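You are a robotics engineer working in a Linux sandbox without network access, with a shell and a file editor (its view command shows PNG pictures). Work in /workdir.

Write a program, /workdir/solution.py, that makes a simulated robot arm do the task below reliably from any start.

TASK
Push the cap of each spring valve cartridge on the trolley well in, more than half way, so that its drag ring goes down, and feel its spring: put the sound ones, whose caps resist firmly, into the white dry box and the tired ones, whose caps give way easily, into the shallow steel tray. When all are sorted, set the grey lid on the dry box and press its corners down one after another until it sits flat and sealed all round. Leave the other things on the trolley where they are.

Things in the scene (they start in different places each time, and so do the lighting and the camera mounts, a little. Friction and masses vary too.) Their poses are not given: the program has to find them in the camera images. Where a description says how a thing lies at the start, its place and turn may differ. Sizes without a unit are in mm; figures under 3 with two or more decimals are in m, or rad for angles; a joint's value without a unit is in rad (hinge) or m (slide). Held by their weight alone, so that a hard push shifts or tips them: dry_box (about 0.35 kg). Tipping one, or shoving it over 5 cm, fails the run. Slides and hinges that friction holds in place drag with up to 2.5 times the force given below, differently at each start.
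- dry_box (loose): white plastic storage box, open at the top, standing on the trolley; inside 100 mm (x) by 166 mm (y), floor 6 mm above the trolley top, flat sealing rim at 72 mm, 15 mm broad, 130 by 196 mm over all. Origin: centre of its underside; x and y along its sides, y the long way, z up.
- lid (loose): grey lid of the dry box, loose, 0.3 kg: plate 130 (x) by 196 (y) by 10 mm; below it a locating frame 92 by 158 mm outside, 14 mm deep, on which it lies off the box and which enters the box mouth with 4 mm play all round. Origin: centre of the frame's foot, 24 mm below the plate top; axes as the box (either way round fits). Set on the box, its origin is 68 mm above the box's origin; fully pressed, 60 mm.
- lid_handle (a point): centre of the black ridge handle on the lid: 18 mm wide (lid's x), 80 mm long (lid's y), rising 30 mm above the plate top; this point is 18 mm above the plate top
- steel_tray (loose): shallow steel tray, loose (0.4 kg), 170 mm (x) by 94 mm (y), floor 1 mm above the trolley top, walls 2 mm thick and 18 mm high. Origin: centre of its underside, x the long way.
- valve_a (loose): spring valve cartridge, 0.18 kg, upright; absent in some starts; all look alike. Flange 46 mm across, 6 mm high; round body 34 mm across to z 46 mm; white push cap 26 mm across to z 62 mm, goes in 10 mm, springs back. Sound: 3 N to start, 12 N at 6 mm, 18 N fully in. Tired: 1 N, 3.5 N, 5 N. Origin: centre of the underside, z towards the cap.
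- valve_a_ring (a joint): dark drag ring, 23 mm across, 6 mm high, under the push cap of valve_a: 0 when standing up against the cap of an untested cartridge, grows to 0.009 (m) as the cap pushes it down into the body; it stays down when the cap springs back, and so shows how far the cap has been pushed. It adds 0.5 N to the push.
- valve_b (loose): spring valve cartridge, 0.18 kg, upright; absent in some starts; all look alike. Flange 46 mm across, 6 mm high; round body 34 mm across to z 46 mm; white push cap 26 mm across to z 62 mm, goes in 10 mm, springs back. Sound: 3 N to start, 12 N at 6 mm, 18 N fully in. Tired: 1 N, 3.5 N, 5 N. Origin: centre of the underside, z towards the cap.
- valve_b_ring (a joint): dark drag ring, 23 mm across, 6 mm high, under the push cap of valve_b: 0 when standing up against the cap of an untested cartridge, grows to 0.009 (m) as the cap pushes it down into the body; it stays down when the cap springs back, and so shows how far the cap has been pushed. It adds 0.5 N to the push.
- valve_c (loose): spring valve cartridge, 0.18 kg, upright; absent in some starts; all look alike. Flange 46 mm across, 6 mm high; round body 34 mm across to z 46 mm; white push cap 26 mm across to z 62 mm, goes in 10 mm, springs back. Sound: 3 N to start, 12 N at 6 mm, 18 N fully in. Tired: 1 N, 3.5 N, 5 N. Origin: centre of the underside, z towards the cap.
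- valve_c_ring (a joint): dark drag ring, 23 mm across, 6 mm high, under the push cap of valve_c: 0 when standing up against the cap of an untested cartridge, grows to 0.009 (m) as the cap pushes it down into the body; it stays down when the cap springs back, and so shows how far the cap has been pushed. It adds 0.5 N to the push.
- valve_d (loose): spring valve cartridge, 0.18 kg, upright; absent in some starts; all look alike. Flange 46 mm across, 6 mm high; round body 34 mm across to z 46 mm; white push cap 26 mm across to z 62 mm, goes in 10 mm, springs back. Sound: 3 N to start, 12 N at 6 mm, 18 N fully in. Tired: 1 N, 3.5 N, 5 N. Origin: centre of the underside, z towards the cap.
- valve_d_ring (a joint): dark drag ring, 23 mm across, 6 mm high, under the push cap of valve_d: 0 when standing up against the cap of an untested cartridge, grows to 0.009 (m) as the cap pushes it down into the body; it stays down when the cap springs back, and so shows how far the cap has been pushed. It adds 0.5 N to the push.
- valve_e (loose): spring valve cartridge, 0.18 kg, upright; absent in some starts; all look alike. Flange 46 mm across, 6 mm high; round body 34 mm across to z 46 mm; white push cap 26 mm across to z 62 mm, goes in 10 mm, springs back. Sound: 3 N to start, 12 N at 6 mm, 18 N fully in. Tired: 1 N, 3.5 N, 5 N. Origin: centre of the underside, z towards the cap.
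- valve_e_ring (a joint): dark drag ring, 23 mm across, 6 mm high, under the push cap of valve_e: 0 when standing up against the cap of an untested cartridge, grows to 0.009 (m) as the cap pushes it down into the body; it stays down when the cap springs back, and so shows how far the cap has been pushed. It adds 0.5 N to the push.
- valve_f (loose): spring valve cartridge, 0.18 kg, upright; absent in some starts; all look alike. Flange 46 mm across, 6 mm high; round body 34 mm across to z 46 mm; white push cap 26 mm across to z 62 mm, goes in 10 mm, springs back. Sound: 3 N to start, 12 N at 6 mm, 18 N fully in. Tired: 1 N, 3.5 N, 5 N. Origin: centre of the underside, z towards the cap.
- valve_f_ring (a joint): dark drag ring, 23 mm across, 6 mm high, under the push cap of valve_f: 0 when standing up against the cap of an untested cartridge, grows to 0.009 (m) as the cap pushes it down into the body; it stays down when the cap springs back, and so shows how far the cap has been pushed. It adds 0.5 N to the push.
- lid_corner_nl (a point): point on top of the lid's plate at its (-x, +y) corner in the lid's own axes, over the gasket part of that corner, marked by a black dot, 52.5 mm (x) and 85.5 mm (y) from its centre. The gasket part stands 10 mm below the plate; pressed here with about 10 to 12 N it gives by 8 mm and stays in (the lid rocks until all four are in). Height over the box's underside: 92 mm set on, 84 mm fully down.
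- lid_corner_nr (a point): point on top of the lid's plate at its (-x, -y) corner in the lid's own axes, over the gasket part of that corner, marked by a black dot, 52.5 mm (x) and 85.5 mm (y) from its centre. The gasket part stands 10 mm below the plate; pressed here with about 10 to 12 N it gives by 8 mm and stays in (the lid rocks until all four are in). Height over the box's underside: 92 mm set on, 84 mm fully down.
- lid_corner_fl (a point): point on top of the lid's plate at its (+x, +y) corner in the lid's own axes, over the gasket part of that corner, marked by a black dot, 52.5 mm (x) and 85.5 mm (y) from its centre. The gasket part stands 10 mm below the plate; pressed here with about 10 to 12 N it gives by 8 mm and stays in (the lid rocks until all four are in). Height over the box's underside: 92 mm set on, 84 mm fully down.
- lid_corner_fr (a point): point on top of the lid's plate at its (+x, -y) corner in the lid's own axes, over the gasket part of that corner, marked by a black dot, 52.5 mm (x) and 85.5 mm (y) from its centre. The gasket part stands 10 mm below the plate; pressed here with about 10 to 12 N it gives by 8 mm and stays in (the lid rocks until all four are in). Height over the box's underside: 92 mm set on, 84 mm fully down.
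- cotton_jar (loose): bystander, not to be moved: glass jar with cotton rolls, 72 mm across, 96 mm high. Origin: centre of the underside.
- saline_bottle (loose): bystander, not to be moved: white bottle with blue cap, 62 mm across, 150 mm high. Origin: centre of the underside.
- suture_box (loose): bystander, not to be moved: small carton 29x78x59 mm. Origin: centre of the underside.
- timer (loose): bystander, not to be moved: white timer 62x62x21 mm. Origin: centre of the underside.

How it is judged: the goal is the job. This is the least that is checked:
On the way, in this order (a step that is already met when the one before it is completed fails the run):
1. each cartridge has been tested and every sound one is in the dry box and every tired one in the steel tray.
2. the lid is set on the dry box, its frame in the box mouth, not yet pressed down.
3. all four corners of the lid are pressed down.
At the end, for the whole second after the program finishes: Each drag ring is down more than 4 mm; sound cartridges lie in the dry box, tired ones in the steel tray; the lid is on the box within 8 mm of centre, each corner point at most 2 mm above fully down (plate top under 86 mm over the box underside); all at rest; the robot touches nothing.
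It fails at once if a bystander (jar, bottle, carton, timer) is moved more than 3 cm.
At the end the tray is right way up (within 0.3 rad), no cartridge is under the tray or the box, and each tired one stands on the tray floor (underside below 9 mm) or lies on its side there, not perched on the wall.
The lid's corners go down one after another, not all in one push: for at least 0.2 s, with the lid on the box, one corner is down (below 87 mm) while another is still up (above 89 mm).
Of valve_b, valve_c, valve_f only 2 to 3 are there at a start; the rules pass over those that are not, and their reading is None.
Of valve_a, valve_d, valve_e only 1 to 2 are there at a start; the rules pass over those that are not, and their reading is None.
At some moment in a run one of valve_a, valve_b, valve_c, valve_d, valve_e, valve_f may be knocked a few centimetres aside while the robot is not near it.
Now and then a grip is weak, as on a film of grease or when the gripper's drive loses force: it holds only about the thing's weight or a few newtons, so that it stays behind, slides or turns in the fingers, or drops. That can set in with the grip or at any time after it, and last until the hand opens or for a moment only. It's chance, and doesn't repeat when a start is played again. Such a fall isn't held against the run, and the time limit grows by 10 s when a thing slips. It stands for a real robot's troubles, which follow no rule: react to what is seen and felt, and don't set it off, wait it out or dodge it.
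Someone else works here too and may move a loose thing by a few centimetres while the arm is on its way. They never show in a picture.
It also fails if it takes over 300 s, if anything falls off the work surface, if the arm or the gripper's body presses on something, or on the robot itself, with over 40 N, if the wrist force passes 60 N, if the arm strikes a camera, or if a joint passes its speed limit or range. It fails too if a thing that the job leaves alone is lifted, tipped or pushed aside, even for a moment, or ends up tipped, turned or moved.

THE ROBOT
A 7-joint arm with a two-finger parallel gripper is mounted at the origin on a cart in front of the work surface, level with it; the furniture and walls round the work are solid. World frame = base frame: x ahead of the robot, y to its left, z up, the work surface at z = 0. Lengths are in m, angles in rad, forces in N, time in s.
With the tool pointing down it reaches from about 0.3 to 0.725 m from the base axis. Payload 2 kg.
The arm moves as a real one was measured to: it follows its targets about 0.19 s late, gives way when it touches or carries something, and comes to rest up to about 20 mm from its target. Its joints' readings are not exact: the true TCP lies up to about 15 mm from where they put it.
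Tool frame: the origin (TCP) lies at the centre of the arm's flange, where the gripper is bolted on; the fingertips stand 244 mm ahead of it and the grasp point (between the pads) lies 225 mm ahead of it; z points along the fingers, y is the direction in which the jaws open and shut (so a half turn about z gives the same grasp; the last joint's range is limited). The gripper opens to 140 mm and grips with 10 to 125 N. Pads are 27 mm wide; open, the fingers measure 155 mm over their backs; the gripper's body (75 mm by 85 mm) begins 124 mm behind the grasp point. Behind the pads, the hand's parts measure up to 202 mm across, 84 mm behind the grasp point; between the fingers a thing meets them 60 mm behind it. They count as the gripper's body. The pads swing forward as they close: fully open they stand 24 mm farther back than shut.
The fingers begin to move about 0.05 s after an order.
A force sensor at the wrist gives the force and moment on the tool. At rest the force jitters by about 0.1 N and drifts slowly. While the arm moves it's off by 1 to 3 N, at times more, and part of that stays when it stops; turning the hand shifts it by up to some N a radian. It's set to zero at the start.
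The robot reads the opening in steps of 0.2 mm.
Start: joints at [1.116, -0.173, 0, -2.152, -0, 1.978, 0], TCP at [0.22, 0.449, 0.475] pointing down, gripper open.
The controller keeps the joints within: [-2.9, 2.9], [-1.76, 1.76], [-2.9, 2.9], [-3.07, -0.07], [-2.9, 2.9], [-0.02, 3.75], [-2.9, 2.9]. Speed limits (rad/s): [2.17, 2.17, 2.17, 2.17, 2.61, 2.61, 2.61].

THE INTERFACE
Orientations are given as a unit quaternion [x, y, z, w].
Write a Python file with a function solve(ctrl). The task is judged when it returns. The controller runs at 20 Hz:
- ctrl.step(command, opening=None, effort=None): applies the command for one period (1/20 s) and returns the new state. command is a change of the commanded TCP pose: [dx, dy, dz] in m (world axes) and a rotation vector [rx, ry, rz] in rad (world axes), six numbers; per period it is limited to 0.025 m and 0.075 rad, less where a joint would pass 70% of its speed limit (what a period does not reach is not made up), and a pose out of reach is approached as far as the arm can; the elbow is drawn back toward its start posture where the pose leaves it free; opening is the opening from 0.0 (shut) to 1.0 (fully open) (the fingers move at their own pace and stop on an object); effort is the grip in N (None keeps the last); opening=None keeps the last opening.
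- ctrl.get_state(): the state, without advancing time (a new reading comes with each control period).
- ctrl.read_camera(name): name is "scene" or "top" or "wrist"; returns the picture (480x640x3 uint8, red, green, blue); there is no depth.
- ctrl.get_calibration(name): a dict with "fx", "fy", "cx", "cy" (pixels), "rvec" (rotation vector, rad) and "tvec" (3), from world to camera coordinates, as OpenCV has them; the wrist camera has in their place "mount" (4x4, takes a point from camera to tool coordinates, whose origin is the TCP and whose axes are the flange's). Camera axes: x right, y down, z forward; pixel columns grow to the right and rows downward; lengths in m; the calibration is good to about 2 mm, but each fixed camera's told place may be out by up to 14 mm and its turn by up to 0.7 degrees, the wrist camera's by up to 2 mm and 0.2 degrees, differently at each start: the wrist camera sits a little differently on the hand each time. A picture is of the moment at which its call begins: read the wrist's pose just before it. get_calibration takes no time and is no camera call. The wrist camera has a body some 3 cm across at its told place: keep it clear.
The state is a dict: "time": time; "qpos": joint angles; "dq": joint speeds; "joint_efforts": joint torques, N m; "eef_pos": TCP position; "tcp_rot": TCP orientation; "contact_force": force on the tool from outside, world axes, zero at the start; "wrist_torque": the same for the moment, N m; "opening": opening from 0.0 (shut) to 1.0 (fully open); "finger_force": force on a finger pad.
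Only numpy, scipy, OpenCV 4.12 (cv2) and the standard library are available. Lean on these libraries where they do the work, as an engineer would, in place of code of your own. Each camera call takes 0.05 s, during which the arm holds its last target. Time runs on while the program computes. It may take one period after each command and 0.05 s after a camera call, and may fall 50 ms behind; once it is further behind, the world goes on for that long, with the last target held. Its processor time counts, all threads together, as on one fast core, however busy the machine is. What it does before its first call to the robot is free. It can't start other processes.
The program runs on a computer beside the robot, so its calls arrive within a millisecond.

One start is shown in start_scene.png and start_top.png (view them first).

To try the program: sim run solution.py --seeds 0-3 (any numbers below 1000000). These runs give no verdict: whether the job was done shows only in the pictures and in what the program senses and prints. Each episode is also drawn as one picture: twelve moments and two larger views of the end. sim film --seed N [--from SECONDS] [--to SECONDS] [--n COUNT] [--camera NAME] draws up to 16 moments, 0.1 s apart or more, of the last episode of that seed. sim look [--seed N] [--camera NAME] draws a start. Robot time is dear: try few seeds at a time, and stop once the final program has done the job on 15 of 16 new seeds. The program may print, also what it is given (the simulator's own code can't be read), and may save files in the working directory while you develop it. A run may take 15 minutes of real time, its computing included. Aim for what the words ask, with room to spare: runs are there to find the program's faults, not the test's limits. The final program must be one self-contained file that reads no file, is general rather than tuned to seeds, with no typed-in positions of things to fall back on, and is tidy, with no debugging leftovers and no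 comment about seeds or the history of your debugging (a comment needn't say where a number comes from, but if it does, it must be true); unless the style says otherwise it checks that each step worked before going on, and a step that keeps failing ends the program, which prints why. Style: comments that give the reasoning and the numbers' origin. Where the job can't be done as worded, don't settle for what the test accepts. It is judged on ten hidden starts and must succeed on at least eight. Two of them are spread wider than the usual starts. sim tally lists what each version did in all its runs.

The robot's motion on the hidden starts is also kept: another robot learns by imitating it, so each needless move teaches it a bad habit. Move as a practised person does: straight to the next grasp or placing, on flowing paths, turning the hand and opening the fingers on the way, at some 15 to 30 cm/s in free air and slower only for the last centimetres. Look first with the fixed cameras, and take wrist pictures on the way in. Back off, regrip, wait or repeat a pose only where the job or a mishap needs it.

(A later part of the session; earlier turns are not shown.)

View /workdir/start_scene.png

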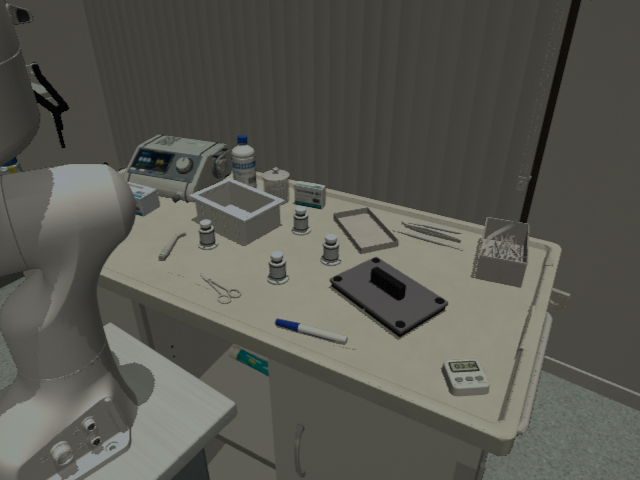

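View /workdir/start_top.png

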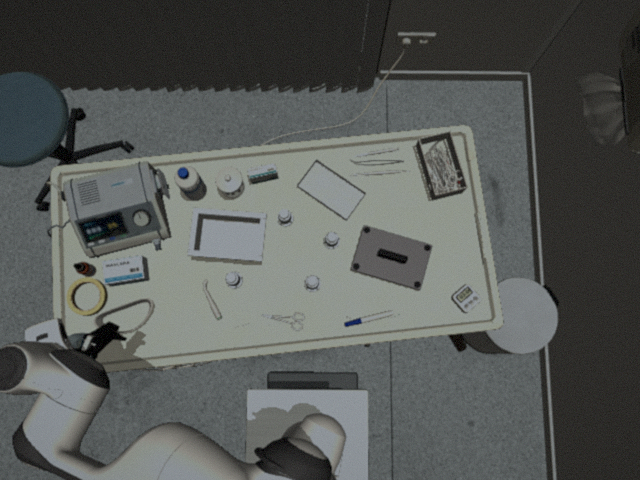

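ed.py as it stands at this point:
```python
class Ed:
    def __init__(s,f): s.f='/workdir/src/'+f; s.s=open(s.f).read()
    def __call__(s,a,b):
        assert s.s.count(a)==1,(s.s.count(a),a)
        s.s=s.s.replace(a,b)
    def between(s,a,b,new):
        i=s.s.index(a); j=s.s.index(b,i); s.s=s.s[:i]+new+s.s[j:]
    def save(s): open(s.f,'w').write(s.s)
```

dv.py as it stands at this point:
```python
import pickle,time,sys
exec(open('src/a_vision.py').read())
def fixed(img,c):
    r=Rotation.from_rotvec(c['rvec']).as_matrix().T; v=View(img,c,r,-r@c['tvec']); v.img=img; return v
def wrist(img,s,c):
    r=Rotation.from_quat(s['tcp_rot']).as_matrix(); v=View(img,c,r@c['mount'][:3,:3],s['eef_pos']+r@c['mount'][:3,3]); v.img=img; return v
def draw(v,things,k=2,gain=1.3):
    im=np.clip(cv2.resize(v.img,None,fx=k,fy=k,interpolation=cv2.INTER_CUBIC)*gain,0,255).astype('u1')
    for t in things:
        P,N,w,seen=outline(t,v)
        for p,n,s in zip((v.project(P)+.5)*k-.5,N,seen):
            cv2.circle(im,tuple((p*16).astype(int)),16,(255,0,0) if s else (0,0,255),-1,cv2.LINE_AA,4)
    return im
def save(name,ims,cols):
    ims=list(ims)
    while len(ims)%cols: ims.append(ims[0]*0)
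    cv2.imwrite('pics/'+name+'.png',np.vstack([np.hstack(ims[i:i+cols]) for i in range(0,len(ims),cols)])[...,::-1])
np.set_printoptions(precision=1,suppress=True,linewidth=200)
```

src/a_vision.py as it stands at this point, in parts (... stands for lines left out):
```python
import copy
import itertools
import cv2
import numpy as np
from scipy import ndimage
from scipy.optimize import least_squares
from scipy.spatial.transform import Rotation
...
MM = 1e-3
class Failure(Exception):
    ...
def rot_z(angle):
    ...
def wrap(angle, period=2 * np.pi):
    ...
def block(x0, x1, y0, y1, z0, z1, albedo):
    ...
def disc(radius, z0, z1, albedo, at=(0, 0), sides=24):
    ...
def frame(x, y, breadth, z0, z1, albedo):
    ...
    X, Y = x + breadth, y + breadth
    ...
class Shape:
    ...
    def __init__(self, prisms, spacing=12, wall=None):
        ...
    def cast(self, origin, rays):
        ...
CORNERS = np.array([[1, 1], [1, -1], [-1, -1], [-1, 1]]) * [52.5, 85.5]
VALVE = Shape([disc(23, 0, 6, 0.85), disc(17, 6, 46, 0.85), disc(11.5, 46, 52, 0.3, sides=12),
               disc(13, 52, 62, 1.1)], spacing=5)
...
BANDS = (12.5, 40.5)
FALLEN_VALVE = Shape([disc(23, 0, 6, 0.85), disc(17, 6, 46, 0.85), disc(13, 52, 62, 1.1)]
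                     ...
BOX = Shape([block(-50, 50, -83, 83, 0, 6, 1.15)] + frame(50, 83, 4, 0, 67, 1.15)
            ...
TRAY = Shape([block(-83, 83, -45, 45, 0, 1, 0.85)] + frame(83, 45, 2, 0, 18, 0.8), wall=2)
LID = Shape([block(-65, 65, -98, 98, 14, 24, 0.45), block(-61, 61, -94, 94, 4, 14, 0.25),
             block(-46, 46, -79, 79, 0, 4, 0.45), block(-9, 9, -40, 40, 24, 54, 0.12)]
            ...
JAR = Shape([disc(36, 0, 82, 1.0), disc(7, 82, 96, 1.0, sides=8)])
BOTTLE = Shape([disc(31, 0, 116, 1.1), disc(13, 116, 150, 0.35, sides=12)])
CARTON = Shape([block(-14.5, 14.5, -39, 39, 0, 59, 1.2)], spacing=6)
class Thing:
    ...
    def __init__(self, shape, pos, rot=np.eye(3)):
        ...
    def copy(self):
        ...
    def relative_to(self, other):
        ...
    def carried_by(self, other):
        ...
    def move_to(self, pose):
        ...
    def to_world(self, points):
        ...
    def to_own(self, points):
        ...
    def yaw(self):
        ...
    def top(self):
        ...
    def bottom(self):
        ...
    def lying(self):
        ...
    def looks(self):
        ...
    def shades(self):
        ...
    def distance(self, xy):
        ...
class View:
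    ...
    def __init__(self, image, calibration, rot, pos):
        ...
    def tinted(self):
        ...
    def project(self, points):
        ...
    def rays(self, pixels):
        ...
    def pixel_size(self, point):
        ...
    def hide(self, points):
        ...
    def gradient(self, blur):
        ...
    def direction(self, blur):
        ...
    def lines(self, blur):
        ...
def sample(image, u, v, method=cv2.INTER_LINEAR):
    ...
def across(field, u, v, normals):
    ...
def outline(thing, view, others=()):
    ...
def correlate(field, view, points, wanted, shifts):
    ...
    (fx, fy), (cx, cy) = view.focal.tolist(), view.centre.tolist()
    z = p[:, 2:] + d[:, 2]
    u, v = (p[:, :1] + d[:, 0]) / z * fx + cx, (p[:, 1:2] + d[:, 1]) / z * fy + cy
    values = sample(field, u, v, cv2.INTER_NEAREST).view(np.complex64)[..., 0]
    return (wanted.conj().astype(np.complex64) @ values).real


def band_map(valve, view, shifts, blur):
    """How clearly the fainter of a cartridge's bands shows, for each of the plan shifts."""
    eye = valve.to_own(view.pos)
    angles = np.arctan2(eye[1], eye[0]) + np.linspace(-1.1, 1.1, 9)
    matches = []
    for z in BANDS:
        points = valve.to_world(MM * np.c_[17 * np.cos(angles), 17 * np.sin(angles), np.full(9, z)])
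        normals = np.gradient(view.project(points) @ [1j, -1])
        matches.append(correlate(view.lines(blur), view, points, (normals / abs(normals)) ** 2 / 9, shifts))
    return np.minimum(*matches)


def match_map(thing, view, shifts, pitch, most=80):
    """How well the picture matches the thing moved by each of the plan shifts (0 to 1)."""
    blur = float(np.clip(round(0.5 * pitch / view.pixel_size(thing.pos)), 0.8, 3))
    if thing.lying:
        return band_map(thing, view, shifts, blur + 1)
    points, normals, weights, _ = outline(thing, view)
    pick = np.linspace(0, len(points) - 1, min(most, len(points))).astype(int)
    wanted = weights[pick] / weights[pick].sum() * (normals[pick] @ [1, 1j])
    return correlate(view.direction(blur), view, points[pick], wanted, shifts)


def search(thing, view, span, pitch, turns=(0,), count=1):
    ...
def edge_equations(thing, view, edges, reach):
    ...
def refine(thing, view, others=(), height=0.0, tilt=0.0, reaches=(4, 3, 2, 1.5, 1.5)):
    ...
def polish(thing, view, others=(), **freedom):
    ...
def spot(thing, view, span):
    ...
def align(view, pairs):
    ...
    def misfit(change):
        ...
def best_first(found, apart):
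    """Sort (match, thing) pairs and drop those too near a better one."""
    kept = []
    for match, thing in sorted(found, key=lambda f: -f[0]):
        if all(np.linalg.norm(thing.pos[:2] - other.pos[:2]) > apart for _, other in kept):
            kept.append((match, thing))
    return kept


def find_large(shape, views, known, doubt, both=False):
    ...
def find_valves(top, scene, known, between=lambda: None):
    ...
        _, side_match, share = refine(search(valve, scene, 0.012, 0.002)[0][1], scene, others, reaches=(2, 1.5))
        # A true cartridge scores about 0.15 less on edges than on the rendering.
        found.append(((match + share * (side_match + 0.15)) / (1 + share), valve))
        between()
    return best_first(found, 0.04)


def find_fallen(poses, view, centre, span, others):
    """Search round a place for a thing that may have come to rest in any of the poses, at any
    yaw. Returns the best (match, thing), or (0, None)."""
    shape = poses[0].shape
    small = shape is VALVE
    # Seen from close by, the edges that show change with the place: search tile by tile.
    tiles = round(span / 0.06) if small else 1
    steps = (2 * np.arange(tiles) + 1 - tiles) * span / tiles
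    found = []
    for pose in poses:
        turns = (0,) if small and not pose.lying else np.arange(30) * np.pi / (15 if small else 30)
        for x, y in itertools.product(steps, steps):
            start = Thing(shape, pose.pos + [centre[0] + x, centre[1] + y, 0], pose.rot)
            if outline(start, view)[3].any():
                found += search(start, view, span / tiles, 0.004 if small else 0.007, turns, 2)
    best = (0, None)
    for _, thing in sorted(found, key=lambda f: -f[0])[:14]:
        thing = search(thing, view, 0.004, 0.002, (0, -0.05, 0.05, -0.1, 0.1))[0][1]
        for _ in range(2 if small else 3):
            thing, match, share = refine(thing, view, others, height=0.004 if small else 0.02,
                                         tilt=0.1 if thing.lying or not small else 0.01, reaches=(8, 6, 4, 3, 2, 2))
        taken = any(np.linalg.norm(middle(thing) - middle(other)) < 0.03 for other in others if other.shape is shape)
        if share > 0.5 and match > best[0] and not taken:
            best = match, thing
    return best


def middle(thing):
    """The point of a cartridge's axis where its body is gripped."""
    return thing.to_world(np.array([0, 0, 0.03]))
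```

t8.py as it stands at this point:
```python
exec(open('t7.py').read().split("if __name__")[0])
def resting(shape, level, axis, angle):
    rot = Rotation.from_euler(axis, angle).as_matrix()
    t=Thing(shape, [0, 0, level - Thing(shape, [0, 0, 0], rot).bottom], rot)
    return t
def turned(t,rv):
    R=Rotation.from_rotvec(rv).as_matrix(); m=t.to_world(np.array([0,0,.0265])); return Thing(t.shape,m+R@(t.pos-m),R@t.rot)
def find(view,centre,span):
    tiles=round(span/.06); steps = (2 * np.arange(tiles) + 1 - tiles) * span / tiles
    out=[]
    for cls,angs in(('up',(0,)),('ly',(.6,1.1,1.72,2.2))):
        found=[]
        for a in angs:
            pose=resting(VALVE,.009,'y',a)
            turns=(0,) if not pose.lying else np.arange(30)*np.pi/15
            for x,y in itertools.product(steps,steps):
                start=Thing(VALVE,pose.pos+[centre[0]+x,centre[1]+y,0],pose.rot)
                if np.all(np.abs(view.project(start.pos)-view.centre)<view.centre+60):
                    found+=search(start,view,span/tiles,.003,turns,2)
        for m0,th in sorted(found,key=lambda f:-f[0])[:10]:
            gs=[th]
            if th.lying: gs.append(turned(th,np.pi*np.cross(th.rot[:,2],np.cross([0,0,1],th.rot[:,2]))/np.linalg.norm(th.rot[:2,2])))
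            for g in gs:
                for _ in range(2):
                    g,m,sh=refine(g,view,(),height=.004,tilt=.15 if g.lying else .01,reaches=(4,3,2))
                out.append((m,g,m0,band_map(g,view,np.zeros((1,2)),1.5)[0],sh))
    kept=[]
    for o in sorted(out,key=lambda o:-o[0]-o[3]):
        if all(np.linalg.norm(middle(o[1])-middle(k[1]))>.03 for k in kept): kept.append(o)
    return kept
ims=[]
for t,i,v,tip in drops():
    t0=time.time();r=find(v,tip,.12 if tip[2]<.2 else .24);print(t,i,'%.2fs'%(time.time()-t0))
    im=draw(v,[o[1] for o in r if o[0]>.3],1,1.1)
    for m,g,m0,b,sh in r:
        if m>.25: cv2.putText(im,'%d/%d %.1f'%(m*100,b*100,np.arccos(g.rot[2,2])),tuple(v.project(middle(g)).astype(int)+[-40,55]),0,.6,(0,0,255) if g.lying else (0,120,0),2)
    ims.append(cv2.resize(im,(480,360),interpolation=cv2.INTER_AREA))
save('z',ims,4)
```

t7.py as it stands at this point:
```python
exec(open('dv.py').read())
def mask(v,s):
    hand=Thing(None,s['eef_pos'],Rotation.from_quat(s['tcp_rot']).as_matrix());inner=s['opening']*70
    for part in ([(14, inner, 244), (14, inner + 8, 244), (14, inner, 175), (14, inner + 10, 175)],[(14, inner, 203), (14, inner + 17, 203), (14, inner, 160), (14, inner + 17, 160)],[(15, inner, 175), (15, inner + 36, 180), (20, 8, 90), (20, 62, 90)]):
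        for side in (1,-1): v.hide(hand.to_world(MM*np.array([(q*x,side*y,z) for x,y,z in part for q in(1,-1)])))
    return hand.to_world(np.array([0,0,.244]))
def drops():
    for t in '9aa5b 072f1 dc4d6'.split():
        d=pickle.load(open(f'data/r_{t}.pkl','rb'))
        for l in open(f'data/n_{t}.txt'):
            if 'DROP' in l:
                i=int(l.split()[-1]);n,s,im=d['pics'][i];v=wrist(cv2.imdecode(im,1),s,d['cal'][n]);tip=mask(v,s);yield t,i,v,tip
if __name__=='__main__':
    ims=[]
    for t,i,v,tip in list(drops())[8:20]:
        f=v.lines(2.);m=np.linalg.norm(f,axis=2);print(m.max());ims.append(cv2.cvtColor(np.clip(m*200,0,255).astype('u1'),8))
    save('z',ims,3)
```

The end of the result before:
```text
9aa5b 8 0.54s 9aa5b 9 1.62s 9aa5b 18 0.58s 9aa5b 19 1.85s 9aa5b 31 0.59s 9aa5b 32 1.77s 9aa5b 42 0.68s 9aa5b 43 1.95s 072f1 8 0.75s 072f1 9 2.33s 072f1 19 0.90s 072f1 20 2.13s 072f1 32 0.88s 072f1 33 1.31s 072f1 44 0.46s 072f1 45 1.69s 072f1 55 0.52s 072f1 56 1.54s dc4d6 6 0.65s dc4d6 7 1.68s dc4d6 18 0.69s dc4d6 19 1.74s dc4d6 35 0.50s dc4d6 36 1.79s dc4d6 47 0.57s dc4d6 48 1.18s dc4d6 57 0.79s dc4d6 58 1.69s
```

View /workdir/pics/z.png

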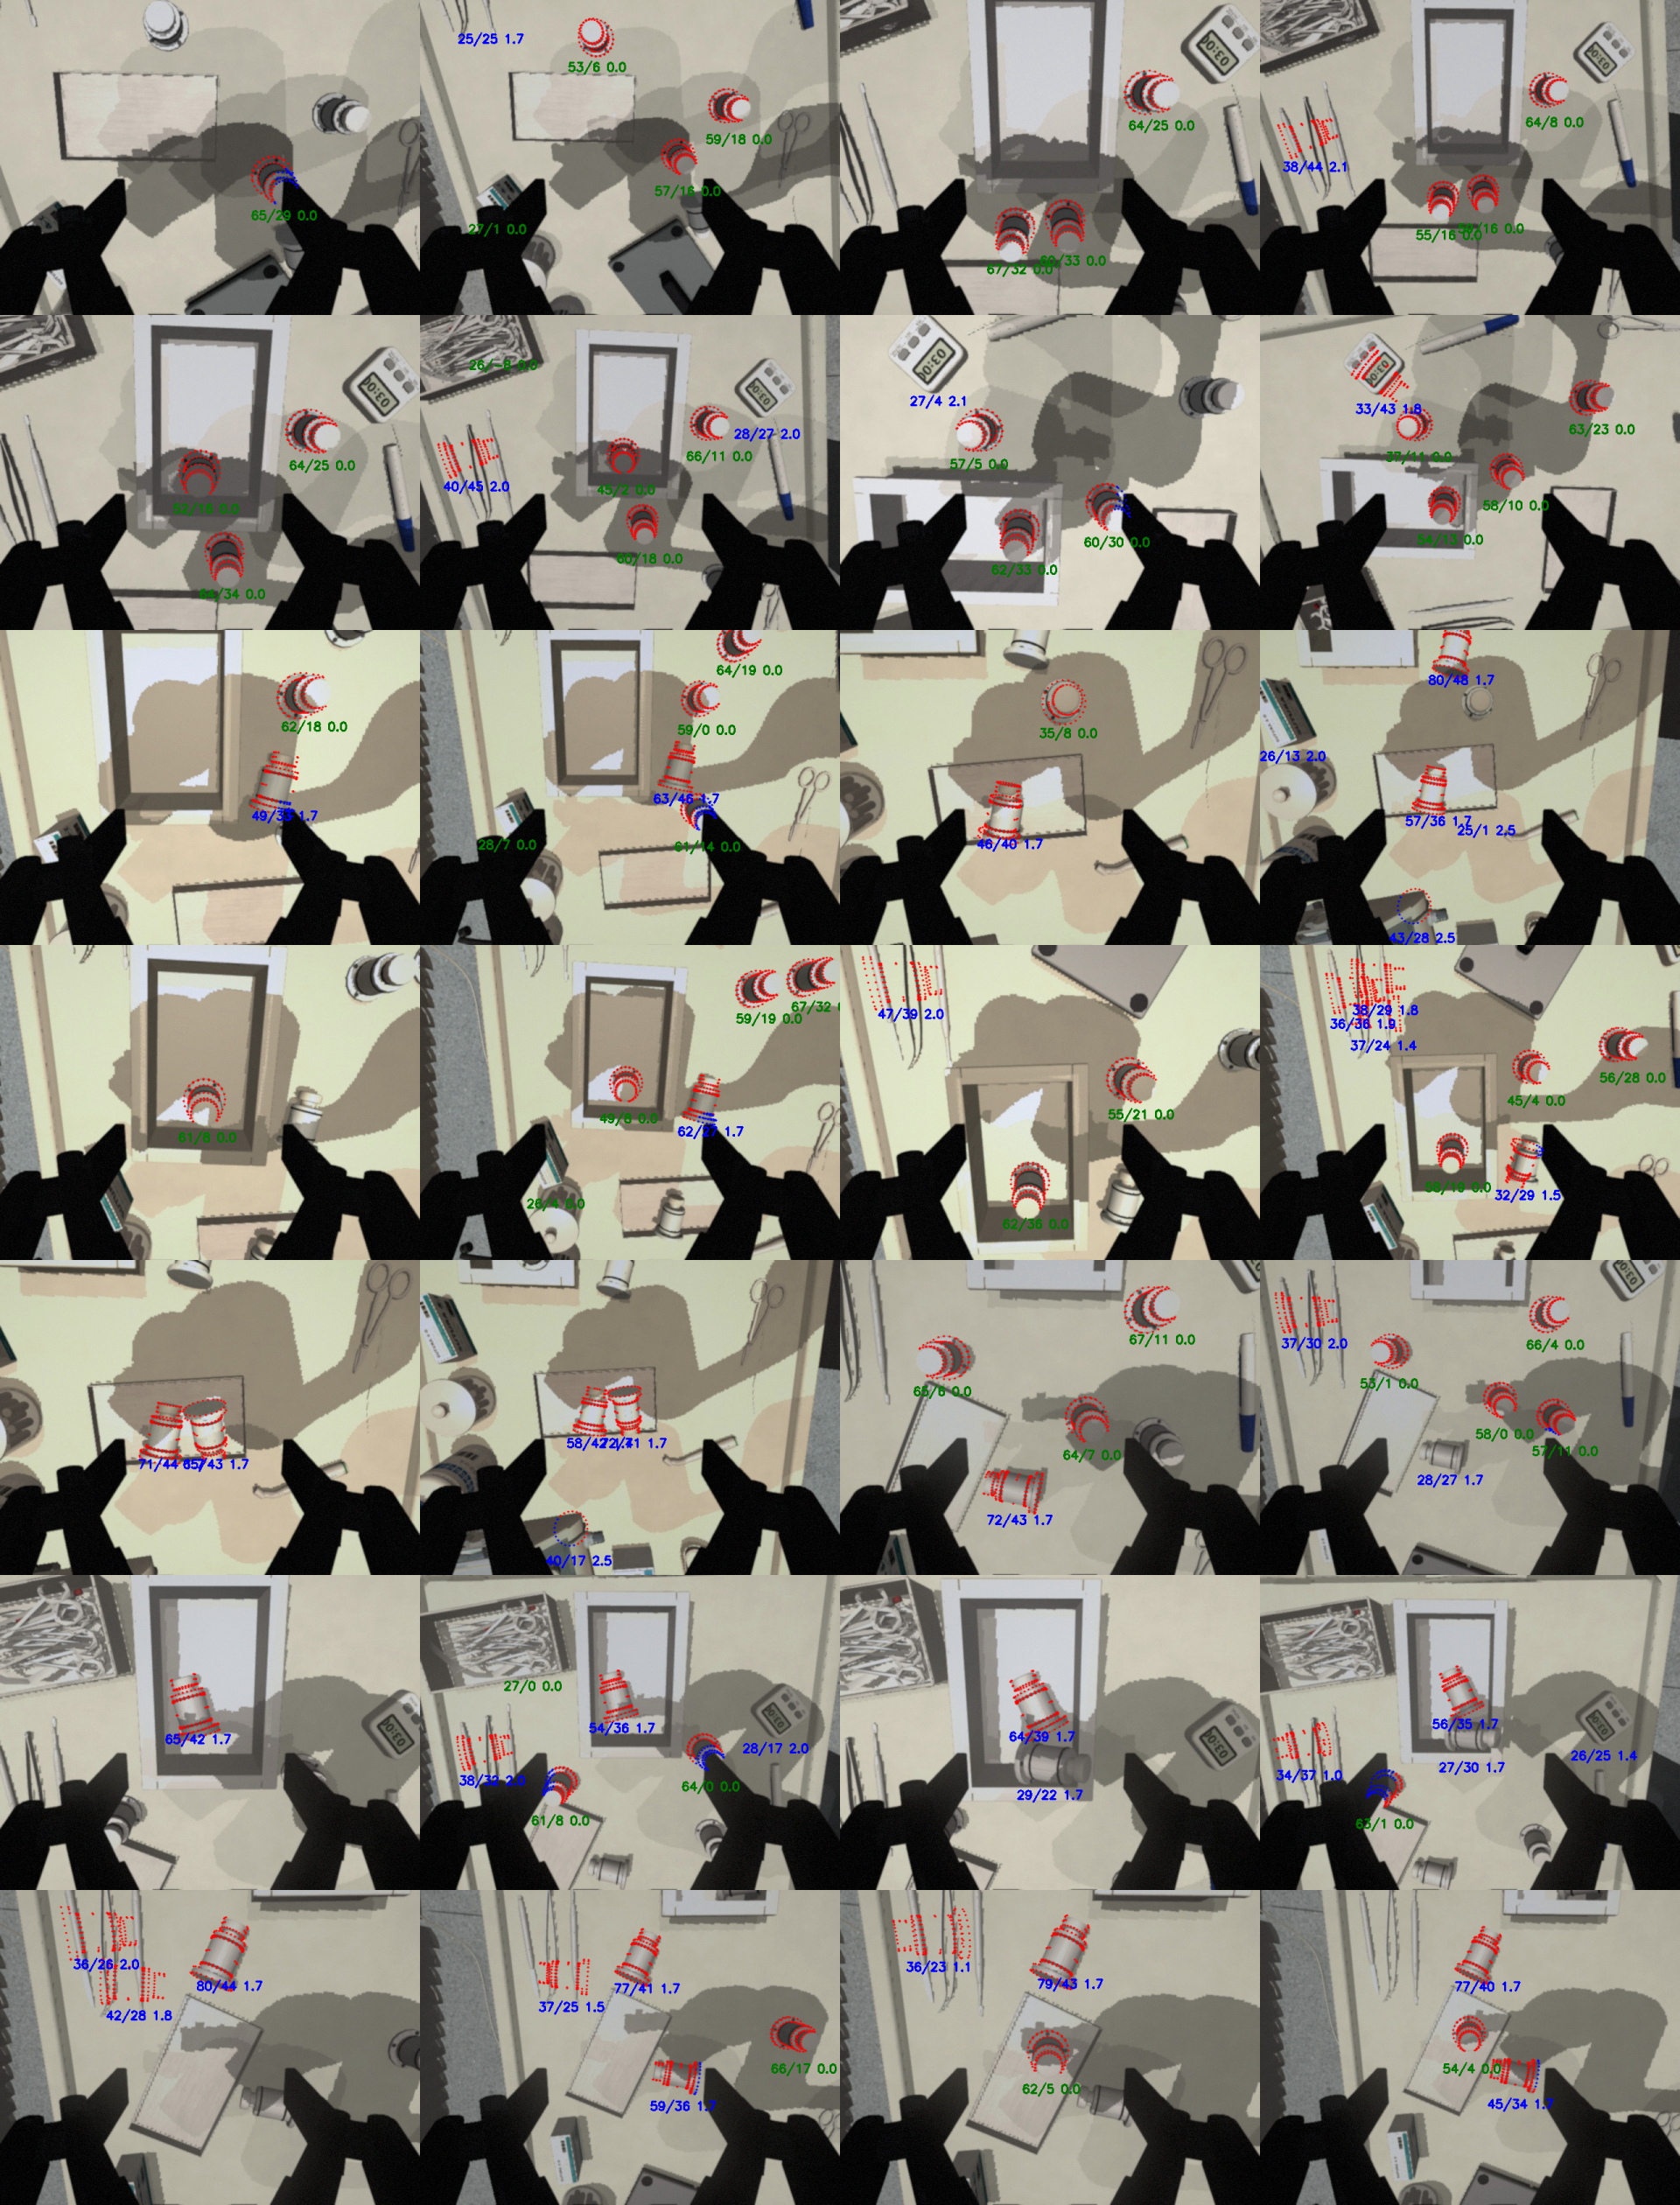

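```bash
cd /workdir; cat > e3.py <<'E'
from ed import Ed
e=Ed('a_vision.py')
e.between("def band_map(","def match_map(",'''def band_map(valve, view, shifts, blur):
    """How clearly the fainter of a cartridge's bands shows, for each of the plan shifts.
    A line that runs on past the body, as an instrument's does, counts against it."""
    eye = valve.to_own(view.pos)
    across_body = np.r_[-30, -24, np.linspace(-15, 15, 9), 24, 30]
    towards_eye = np.sqrt(np.maximum(17 ** 2 - across_body ** 2, 8 ** 2))
    weights = np.where(np.abs(across_body) < 17, 1 / 9, -1 / 4)
    matches = []
    for z in BANDS:
        own = np.c_[towards_eye, across_body, np.full(len(weights), z)] @ rot_z(np.arctan2(eye[1], eye[0])).T
        points = valve.to_world(MM * own)
        normals = np.gradient(view.project(points) @ [1j, -1])
        matches.append(correlate(view.lines(blur), view, points, weights * (normals / abs(normals)) ** 2, shifts))
    return np.minimum(*matches)


''')
e("""    if thing.lying:
        return band_map""","""    if thing.lying and pitch > 0.002:  # a band's two edges are too close together for a coarse search
        return band_map""")
e.save()
E
python3 e3.py
sed -i 's/for _ in range(2):/for _ in range(1):/; s/g,m,sh=refine(g,view,(),height=.004,tilt=.15 if g.lying else .01,reaches=(4,3,2))/g=search(g,view,.006,.0015,(0,-.06,.06) if g.lying else (0,))[0][1]; g,m,sh=refine(g,view,(),height=.004,tilt=.15 if g.lying else .01,reaches=(5,4,3,2,2,2))/; s/\[:10\]/[:6]/' t8.py; python3 t8.py | tr '\n' ' '
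```

View /workdir/pics/z.png

```text
9aa5b 8 0.65s 9aa5b 9 1.76s 9aa5b 18 0.52s 9aa5b 19 1.82s 9aa5b 31 0.65s 9aa5b 32 1.81s 9aa5b 42 0.66s 9aa5b 43 1.93s 072f1 8 0.61s 072f1 9 1.97s 072f1 19 0.80s 072f1 20 1.78s 072f1 32 0.61s 072f1 33 1.78s 072f1 44 0.64s 072f1 45 1.72s 072f1 55 0.59s 072f1 56 1.66s dc4d6 6 0.63s dc4d6 7 1.79s dc4d6 18 0.60s dc4d6 19 1.66s dc4d6 35 0.55s dc4d6 36 1.89s dc4d6 47 0.86s dc4d6 48 1.84s dc4d6 57 0.65s dc4d6 58 2.15s
```

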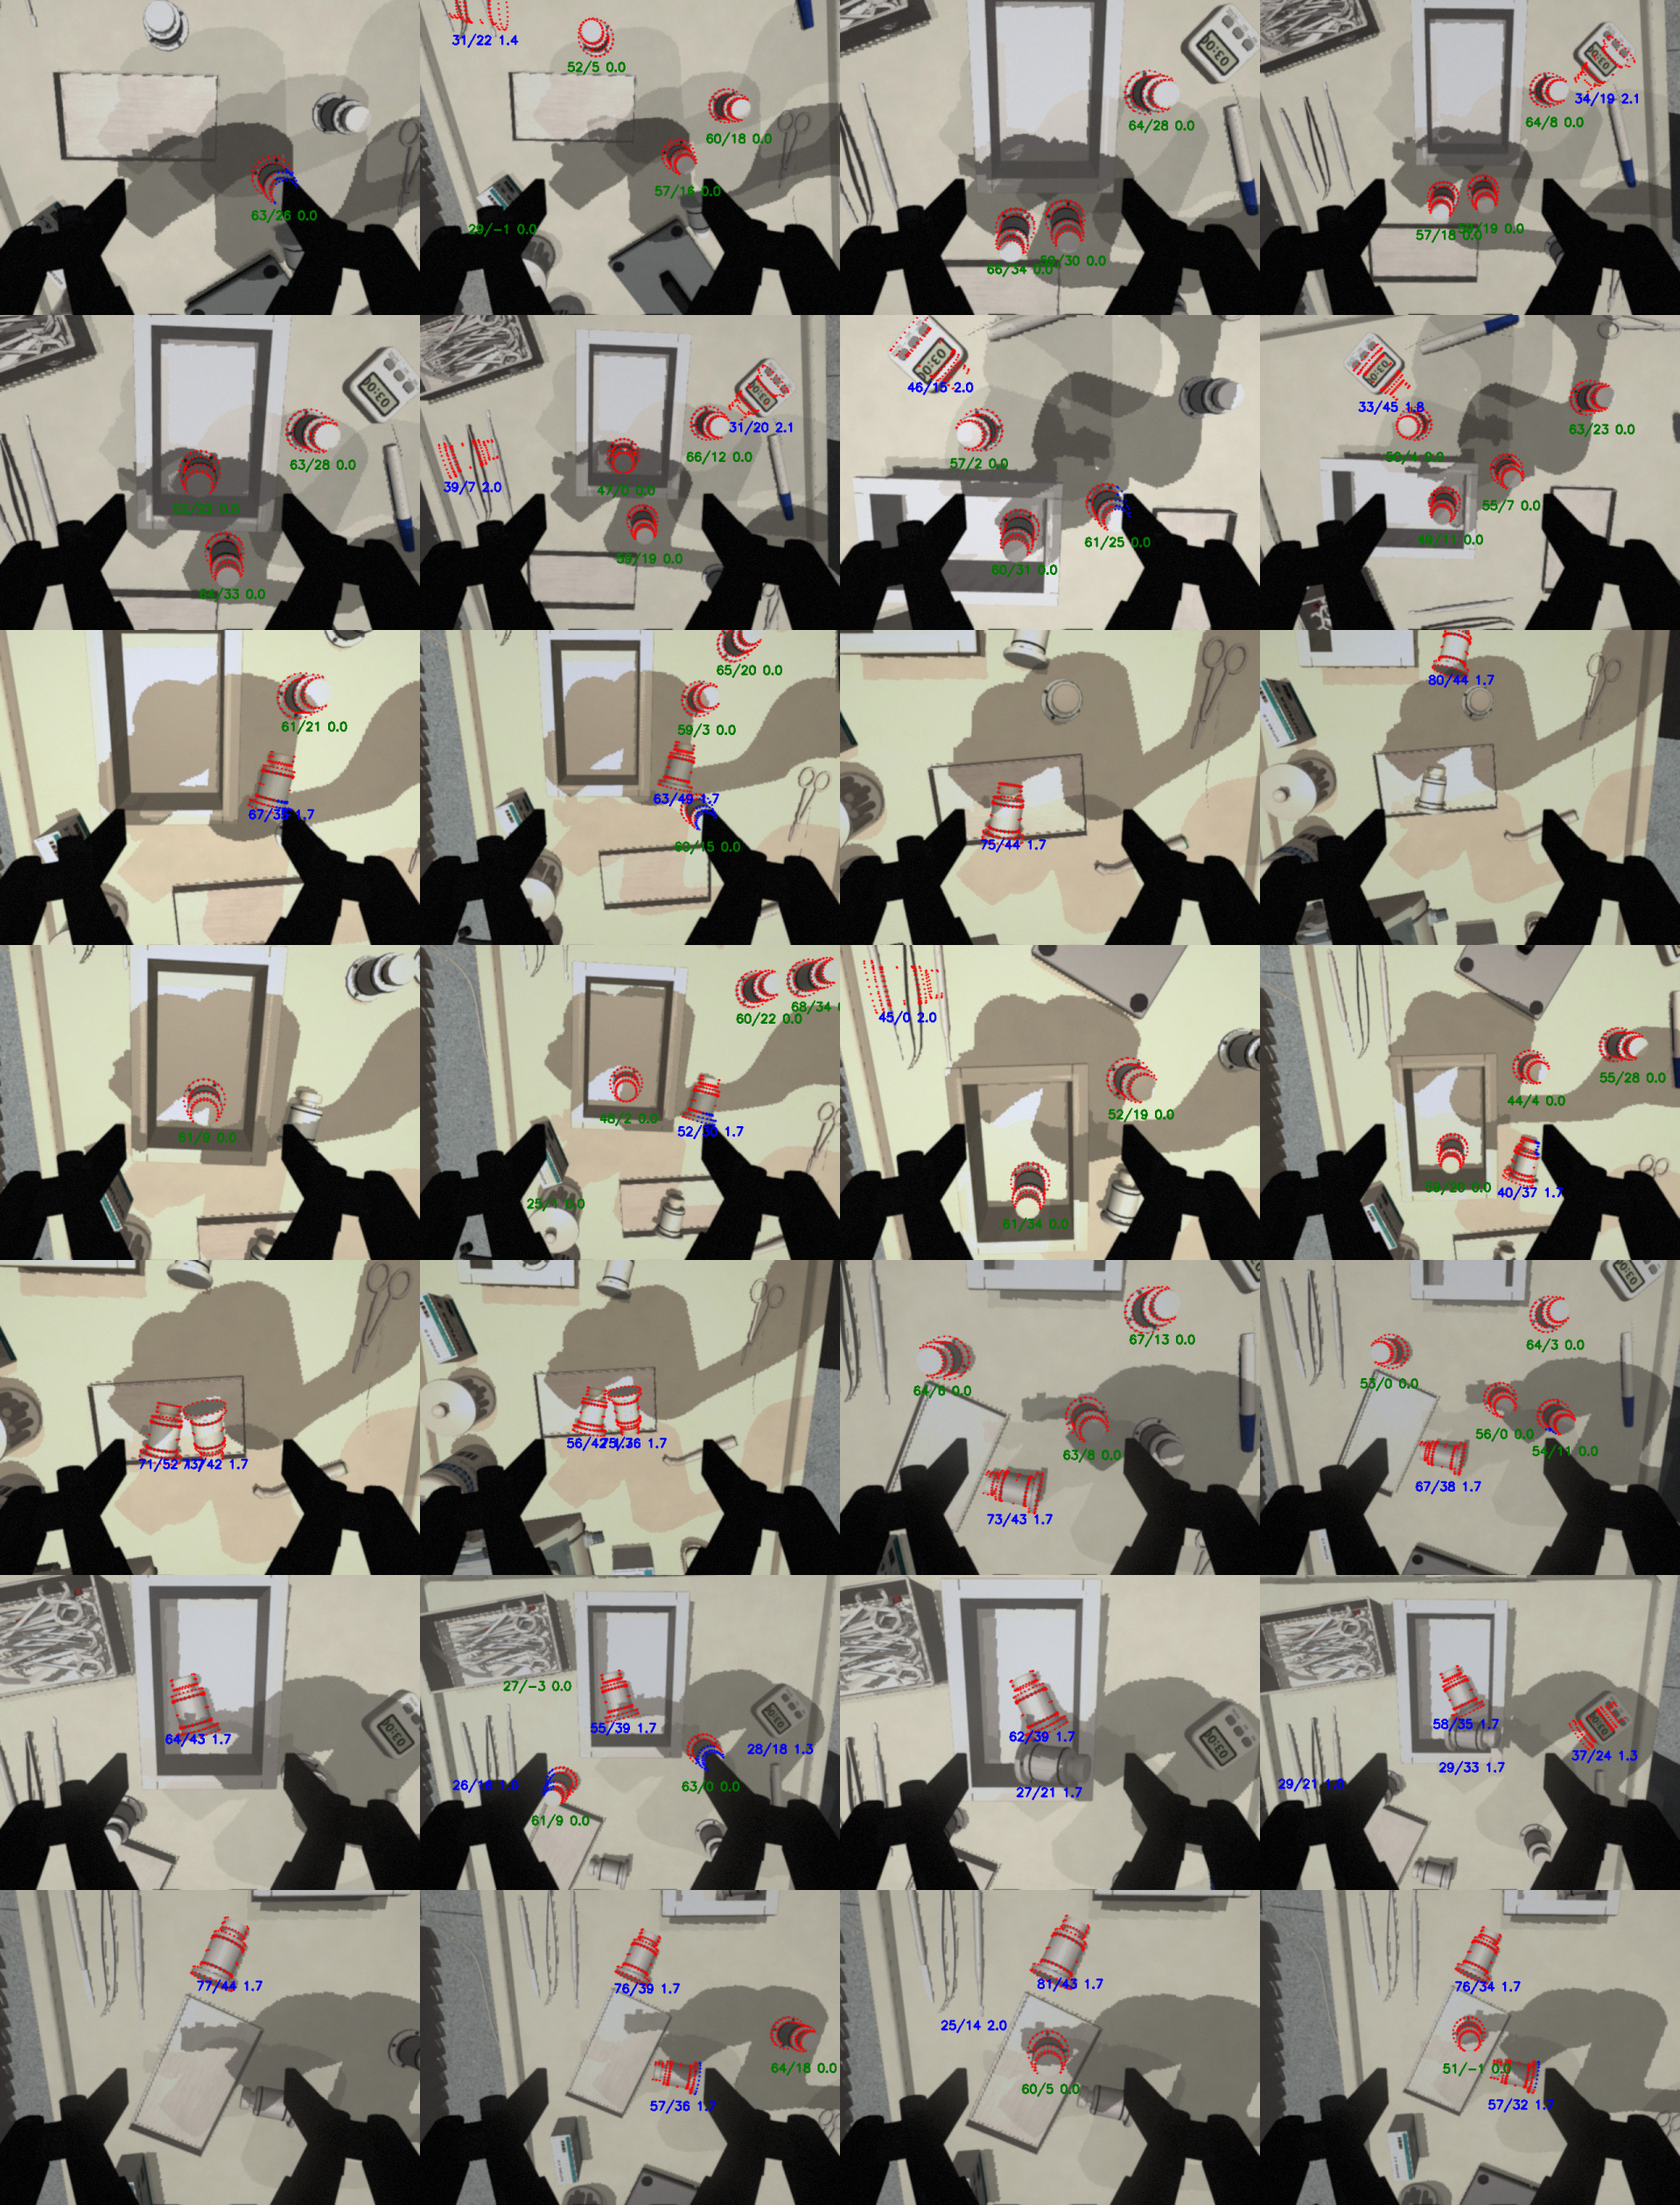

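```bash
cd /workdir; cat > e4.py <<'E'
from ed import Ed
e=Ed('a_vision.py')
e.between("def find_fallen(","def middle(",'''def resting(shape, level, axis, angle):
    """A thing turned about an axis, its lowest point at a level."""
    rot = Rotation.from_euler(axis, angle).as_matrix()
    return Thing(shape, [0, 0, level - Thing(shape, [0, 0, 0], rot).bottom], rot)


def candidates(poses, view, centre, span, tile, pitch, turns, count):
    """The best places within +-span of a centre for a thing in any of the poses. Seen from
    close by, the edges that show change with the place, so this goes tile by tile."""
    tiles = max(1, round(span / tile))
    steps = (2 * np.arange(tiles) + 1 - tiles) * span / tiles
    found = []
    for pose, x, y in itertools.product(poses, steps, steps):
        start = Thing(pose.shape, pose.pos + [centre[0] + x, centre[1] + y, 0], pose.rot)
        if np.all(np.abs(view.project(start.pos) - view.centre) < view.centre + 60):
            found += search(start, view, span / tiles, pitch, turns, 3)
    return [thing for _, thing in sorted(found, key=lambda f: -f[0])[:count]]


def find_fallen_valves(view, centre, span, level, cover):
    """The cartridges in a wrist picture, upright or not, as (match, thing)."""
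    # On its side one rests on the flange and the body's edge, atan(6 / 40) past the level.
    flat = np.pi / 2 + 0.15
    tilted = [resting(VALVE, level + z, 'y', a) for z, a in ((0, flat), (0.018, flat), (0, 0.6), (0, 1), (0, 1.35), (0, 2.1))]
    found = []
    for poses, turns, count in (([Thing(VALVE, [0, 0, level])], (0,), 7), (tilted, np.arange(30) * np.pi / 15, 20)):
        for valve in candidates(poses, view, centre, span, 0.06, 0.003, turns, count):
            valve, match, share = polish(valve, view, cover, height=0.008, tilt=0.15 if valve.lying else 0.01,
                                         reaches=(5, 4, 3, 2, 2, 2))
            if valve.lying:
                # A true one's bands score 0.3 or more; the timer and tweezers fit only by edges.
                match = min(match, band_map(valve, view, np.zeros((1, 2)), 1.5)[0] + 0.25) - 0.05
            if match > 0.4 and share > 0.5:
                found.append((match, valve))
    return best_first(found, 0.03)


def find_fallen_lid(view, centre, span, level, cover):
    """The lid in a wrist picture, as a list of (match, thing). It may lie flat on trolley,
    tray or box, or lean on something with a side or an end."""
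    poses = [Thing(LID, [0, 0, level + z]) for z in (0, 0.02, 0.068)]
    poses += [resting(LID, level, axis, sign * a) for axis in 'xy' for sign in (1, -1) for a in (0.2, 0.4, 0.65)]
    found = []
    for lid in candidates(poses, view, centre, span, 0.24, 0.007, np.arange(30) * np.pi / 30, 14):
        lid = search(lid, view, 0.004, 0.002, (0, -0.05, 0.05))[0][1]
        for _ in range(3):
            lid, match, share = refine(lid, view, cover, height=0.02, tilt=0.1, reaches=(8, 6, 4, 3, 2, 2))
        if match > 0.4 and share > 0.5:
            found.append((match, lid))
    return best_first(found, 1)


''')
e("all(np.linalg.norm(thing.pos[:2] - other.pos[:2]) > apart","all(np.linalg.norm((middle(thing) - middle(other))[:2]) > apart")
e.save()
E
python3 e4.py
cat > t8.py <<'E'
exec(open('t7.py').read().split("if __name__")[0])
ims=[];L=[]
for t,i,v,tip in drops():
    t0=time.time();r=find_fallen_valves(v,tip,.12 if tip[2]<.2 else .24,.009,());print(t,i,'%.2fs'%(time.time()-t0),['%s%.2f'%('L%.1f z%d '%(np.arccos(g.rot[2,2]),g.bottom*1e3) if g.lying else 'U',m) for m,g in r])
    L+=[(v,g) for m,g in r if g.lying and m>.55]
for b0 in(11.5,12,12.5,13,13.5):
  row=[]
  for b1 in(39.5,40,40.5,41,41.5):
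    FALLEN_VALVE = Shape([disc(23, 0, 6, 0.85), disc(17, 6, 46, 0.85), disc(13, 52, 62, 1.1)]+ [disc(17.3, z - 0.8, z + 0.8, 0.15) for z in (b0,b1)], spacing=12)
    row.append(np.mean([refine(g,v,height=.003,tilt=.05,reaches=(3,2,2,2,2))[1] for v,g in L]))
  print(b0,np.array(row)*100)
E
python3 t8.py
```

```text
9aa5b 8 1.31s ['U0.64']
9aa5b 9 2.75s ['U0.60', 'U0.58', 'U0.52']
9aa5b 18 0.97s ['U0.67', 'U0.64', 'U0.59']
9aa5b 19 2.86s ['U0.64', 'U0.60', 'U0.57']
9aa5b 31 1.01s ['U0.65', 'U0.64', 'U0.51']
9aa5b 32 2.35s ['U0.65', 'U0.59', 'U0.47']
9aa5b 42 1.12s ['U0.62', 'U0.61', 'U0.57']
9aa5b 43 2.76s ['U0.63', 'U0.55', 'U0.50', 'U0.50']
072f1 8 0.98s ['U0.61', 'L1.7 z6 0.56']
072f1 9 3.04s ['U0.65', 'U0.60', 'U0.59', 'L1.7 z10 0.58']
072f1 19 1.11s ['L1.7 z4 0.64']
072f1 20 2.75s ['L1.7 z9 0.64', 'L1.7 z11 0.54']
072f1 32 1.08s ['U0.60']
072f1 33 3.07s ['U0.67', 'U0.61', 'L1.7 z6 0.50', 'U0.49']
072f1 44 0.98s ['U0.62', 'U0.53']
072f1 45 3.42s ['L1.7 z-1 0.60', 'U0.60', 'U0.56', 'U0.45']
072f1 55 1.11s ['L1.7 z3 0.66', 'L1.7 z9 0.60']
072f1 56 3.42s ['L1.7 z14 0.62', 'L1.7 z8 0.52']
dc4d6 6 0.71s ['U0.67', 'U0.65', 'U0.64', 'L1.7 z7 0.63']
dc4d6 7 2.06s ['U0.65', 'L1.7 z10 0.57', 'U0.54', 'U0.54', 'U0.54']
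dc4d6 18 0.73s ['L1.7 z15 0.60']
dc4d6 19 2.43s ['U0.63', 'U0.61', 'L1.7 z15 0.55']
dc4d6 35 0.99s ['L1.7 z16 0.60']
dc4d6 36 2.67s ['L1.7 z15 0.54']
dc4d6 47 0.79s ['L1.7 z10 0.64']
dc4d6 48 2.99s ['U0.65', 'L1.7 z11 0.60']
dc4d6 57 0.98s ['L1.7 z9 0.65', 'U0.61']
dc4d6 58 2.87s ['L1.7 z14 0.60', 'L1.7 z1 0.54', 'U0.52']
11.5 [62.1 61.4 61.7 58.5 53.4]
12 [66.3 66.1 67.9 65.4 59.4]
12.5 [66.7 67.9 71.4 70.9 66.4]
13 [63.1 66.2 71.4 71.9 69.4]
13.5 [54.  57.8 64.5 65.9 64.6]
```

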